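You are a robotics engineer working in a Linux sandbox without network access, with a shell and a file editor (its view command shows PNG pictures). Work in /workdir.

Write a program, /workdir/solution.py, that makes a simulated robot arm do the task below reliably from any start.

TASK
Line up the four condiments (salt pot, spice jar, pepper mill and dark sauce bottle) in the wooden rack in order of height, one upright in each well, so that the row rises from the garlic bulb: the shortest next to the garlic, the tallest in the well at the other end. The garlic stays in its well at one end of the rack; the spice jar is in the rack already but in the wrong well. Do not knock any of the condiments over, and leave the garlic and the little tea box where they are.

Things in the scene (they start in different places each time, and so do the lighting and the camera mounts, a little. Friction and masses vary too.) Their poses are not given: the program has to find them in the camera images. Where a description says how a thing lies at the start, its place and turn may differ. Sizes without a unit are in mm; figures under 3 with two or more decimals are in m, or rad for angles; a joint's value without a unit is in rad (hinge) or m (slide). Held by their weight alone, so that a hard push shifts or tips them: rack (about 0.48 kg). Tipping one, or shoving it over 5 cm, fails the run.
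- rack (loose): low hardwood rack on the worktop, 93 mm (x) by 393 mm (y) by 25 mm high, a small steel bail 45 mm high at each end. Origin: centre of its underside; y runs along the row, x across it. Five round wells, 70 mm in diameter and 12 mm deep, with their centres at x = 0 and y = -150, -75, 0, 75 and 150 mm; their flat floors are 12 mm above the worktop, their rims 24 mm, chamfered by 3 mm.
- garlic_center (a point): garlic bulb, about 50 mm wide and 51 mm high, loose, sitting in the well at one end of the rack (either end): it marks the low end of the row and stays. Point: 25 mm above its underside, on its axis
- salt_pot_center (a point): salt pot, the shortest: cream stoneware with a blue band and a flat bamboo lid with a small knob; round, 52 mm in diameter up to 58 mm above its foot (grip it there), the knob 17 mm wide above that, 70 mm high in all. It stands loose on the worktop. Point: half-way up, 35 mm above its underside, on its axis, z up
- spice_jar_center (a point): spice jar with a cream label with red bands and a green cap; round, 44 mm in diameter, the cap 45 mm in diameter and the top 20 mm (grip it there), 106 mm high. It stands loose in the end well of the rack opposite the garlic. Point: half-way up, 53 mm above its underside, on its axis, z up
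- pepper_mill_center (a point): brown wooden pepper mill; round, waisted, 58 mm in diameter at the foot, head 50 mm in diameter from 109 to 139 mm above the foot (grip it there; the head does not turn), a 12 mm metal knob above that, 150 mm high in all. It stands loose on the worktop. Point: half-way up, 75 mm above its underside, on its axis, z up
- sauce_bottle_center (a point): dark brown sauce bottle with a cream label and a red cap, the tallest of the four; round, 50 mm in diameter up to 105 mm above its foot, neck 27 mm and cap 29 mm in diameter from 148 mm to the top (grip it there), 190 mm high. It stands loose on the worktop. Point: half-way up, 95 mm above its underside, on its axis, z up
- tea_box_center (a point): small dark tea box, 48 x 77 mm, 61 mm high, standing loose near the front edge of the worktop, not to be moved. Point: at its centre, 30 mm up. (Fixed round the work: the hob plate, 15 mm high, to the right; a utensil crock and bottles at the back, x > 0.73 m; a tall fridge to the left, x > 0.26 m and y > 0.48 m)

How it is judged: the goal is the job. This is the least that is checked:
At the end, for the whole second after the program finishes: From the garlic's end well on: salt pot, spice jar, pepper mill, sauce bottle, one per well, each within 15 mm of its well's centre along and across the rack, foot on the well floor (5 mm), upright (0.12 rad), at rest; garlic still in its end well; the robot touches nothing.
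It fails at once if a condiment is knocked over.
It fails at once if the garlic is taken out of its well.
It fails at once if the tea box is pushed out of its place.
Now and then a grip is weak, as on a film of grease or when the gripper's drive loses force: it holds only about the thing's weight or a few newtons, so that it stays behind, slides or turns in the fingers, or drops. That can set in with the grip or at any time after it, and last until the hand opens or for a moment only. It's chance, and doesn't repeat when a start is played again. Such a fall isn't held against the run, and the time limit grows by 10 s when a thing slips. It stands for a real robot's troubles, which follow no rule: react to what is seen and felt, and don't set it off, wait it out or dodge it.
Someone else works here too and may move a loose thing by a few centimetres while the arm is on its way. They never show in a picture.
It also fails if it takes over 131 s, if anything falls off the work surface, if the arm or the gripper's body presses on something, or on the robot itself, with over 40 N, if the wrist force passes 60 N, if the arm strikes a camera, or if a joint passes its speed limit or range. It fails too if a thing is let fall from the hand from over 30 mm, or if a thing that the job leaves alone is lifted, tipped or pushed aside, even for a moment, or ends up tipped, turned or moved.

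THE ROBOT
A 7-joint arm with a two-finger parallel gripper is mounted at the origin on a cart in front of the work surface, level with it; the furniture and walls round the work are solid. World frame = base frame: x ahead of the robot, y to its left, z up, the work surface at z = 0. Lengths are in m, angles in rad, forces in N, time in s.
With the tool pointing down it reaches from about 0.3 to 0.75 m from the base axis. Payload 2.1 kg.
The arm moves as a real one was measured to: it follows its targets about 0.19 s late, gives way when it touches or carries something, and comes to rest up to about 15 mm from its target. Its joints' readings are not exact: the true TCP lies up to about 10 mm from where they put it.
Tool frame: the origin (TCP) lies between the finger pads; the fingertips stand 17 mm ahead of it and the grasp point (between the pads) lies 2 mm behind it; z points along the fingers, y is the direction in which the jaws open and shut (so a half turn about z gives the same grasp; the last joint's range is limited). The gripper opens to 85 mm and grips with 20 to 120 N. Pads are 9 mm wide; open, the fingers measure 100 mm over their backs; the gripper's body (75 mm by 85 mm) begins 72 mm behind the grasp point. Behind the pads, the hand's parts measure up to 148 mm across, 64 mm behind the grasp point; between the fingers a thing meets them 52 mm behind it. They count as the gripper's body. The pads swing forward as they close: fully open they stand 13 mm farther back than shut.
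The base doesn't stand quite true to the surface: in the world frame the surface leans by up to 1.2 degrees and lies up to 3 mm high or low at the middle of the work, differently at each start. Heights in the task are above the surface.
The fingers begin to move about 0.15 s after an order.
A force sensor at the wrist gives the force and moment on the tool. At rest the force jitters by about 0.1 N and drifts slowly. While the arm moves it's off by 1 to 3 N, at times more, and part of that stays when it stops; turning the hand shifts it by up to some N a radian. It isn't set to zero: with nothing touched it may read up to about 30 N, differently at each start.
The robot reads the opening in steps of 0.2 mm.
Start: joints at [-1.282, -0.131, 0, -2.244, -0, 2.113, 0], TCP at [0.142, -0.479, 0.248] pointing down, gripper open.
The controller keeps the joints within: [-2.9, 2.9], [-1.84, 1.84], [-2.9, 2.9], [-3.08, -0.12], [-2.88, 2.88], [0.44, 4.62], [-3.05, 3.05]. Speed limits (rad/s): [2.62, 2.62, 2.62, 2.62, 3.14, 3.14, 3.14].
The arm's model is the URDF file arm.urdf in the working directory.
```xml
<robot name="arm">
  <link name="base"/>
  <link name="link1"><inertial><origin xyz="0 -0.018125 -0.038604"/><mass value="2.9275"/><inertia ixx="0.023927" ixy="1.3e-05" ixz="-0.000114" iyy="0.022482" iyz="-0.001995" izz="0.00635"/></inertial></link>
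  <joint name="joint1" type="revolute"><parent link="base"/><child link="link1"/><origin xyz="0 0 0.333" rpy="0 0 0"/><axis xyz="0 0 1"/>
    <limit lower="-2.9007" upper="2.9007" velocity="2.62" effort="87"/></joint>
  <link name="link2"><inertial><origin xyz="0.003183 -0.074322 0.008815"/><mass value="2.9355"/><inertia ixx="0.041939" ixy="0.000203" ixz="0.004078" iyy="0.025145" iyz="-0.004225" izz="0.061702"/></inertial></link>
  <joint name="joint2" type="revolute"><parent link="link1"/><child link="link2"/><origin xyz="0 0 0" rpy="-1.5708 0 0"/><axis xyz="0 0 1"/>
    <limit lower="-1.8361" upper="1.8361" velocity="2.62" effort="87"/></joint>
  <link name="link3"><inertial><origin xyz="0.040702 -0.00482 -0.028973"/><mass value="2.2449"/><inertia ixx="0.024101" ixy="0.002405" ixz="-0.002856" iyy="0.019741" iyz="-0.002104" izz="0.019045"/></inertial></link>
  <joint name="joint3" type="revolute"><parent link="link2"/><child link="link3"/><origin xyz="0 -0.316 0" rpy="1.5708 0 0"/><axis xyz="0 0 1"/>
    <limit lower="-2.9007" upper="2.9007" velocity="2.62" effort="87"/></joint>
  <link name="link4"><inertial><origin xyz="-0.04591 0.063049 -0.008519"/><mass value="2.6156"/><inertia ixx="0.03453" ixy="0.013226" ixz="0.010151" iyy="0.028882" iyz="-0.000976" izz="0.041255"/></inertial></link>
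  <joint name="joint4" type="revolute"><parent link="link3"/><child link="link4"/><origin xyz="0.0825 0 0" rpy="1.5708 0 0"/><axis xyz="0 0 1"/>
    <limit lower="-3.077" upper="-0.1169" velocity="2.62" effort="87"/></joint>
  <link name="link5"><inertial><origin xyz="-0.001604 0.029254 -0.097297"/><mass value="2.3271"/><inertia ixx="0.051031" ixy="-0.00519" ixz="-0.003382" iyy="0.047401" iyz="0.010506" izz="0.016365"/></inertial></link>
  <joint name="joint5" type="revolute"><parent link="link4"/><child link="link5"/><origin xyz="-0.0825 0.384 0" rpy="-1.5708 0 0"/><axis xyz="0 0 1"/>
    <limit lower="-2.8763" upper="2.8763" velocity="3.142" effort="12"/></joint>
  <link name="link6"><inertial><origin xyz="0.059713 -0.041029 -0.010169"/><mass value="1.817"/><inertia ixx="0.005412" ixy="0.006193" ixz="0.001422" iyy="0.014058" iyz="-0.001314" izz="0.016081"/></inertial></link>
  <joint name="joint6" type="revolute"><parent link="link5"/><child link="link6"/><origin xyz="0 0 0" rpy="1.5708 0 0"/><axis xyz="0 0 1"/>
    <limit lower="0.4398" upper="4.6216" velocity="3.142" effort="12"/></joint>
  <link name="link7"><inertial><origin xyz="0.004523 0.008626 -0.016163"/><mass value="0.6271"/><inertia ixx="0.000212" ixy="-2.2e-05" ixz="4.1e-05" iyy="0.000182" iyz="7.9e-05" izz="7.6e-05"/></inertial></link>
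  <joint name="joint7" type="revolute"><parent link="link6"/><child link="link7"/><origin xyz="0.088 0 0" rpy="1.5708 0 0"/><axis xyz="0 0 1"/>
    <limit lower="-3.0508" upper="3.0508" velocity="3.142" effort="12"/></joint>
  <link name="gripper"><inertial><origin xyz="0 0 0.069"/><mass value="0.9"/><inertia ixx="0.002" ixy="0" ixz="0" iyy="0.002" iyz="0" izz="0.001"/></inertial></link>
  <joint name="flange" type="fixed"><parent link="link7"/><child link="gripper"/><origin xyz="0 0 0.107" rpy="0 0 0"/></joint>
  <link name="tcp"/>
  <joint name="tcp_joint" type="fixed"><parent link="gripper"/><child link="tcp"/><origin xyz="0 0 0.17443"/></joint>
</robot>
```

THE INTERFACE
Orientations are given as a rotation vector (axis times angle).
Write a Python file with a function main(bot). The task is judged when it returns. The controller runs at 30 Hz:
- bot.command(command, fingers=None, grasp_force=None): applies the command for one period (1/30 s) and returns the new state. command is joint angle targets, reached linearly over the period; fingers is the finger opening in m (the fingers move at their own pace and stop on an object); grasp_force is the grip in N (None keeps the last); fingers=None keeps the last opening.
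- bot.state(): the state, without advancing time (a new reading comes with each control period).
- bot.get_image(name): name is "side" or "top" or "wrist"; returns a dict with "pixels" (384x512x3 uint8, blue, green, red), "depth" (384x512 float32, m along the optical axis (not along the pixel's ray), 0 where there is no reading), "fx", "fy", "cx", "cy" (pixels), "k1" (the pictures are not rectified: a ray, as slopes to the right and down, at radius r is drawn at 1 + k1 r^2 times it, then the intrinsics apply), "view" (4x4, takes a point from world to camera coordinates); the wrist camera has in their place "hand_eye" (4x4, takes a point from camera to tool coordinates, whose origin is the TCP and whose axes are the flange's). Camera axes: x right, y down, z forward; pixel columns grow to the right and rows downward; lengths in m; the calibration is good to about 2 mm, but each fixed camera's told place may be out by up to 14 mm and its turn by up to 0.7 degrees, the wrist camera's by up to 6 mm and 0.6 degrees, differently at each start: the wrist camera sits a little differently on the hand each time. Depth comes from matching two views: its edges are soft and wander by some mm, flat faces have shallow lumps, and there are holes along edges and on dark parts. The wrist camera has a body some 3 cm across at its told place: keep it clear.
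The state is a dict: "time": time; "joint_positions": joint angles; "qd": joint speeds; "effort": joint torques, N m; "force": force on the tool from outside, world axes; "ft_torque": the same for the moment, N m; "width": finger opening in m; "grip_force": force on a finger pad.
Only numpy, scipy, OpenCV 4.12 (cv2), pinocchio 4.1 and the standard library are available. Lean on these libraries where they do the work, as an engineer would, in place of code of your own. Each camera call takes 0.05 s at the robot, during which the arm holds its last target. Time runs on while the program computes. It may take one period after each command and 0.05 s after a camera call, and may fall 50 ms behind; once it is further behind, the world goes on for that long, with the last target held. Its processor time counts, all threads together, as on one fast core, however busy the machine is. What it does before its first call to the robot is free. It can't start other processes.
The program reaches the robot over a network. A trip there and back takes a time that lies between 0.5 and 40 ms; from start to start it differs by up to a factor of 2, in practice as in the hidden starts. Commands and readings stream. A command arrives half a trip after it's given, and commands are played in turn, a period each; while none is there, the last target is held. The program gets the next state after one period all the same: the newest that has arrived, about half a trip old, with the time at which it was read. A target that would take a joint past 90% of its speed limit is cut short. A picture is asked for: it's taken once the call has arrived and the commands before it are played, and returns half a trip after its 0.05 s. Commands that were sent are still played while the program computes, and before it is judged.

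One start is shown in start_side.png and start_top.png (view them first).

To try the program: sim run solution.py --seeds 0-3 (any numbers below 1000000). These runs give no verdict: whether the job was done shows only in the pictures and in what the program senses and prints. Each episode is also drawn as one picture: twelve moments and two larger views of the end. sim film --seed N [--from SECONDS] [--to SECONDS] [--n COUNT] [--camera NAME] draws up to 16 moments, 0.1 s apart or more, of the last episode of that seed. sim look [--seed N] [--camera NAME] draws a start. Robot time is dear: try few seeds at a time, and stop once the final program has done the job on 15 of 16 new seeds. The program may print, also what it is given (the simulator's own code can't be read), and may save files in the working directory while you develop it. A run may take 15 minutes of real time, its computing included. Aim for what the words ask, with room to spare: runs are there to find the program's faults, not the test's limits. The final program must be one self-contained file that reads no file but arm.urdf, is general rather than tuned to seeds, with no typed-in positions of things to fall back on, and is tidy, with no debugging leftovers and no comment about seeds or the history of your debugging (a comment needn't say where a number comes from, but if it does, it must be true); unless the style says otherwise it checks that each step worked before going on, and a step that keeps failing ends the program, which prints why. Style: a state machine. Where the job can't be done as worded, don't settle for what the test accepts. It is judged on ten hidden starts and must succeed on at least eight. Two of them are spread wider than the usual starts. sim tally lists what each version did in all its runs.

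View /workdir/start_side.png

View /workdir/start_top.png

```bash
cd /workdir; ls -la; sim --help; sim run --help; sim look --help; sim film --help; nproc; python -V; python -c "import matplotlib"
```

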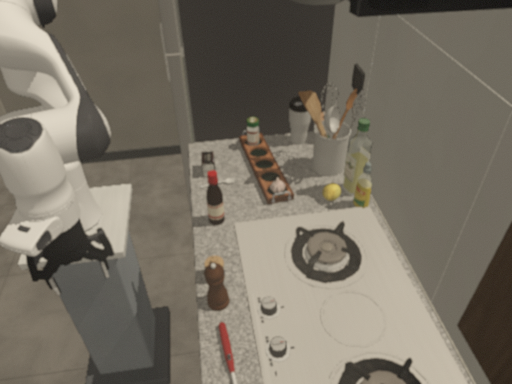

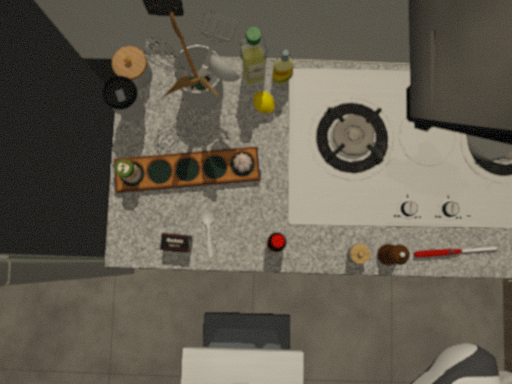

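```text
total 592
drwxr-xr-x  3 agent agent   4096 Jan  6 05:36 .
drwxr-xr-x 23 root  root    4096 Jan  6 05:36 ..
-rw-r--r--  1 agent agent   3549 Jan  1  1970 arm.urdf
drwxr-xr-x  2 agent agent   4096 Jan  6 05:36 pics
-rw-r--r--  1 agent agent 254533 Jan  1  1970 start_side.png
-rw-r--r--  1 agent agent 330001 Jan  1  1970 start_top.png
usage: sim [-h] {run,look,film,tally} ...

positional arguments:
  {run,look,film,tally}

options:
  -h, --help            show this help message and exit
usage: sim run [-h] [--seeds SEEDS] [--film] program

positional arguments:
  program

options:
  -h, --help     show this help message and exit
  --seeds SEEDS
  --film
usage: sim look [-h] [--seed SEED] [--camera CAMERA]

options:
  -h, --help       show this help message and exit
  --seed SEED
  --camera CAMERA
usage: sim film [-h] [--seed SEED] [--from START] [--to STOP] [--n N]
                [--camera CAMERA]

options:
  -h, --help       show this help message and exit
  --seed SEED
  --from START
  --to STOP
  --n N
  --camera CAMERA
4
Python 3.13.15
Traceback (most recent call last):
  File "<string>", line 1, in <module>
    import matplotlib
ModuleNotFoundError: No module named 'matplotlib'
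```

```bash
cd /workdir; for s in 0 1 2 3 4 5 6 7; do sim look --seed $s --camera top; done; sim look --seed 0; sim look --seed 0 --camera wrist; ls pics; sim tally
```

```text
picture: /workdir/pics/look_1.png
picture: /workdir/pics/look_2.png
picture: /workdir/pics/look_3.png
picture: /workdir/pics/look_4.png
picture: /workdir/pics/look_5.png
picture: /workdir/pics/look_6.png
picture: /workdir/pics/look_7.png
picture: /workdir/pics/look_8.png
picture: /workdir/pics/look_9.png
picture: /workdir/pics/look_10.png
look_1.png
look_10.png
look_2.png
look_3.png
look_4.png
look_5.png
look_6.png
look_7.png
look_8.png
look_9.png
no runs yet
```

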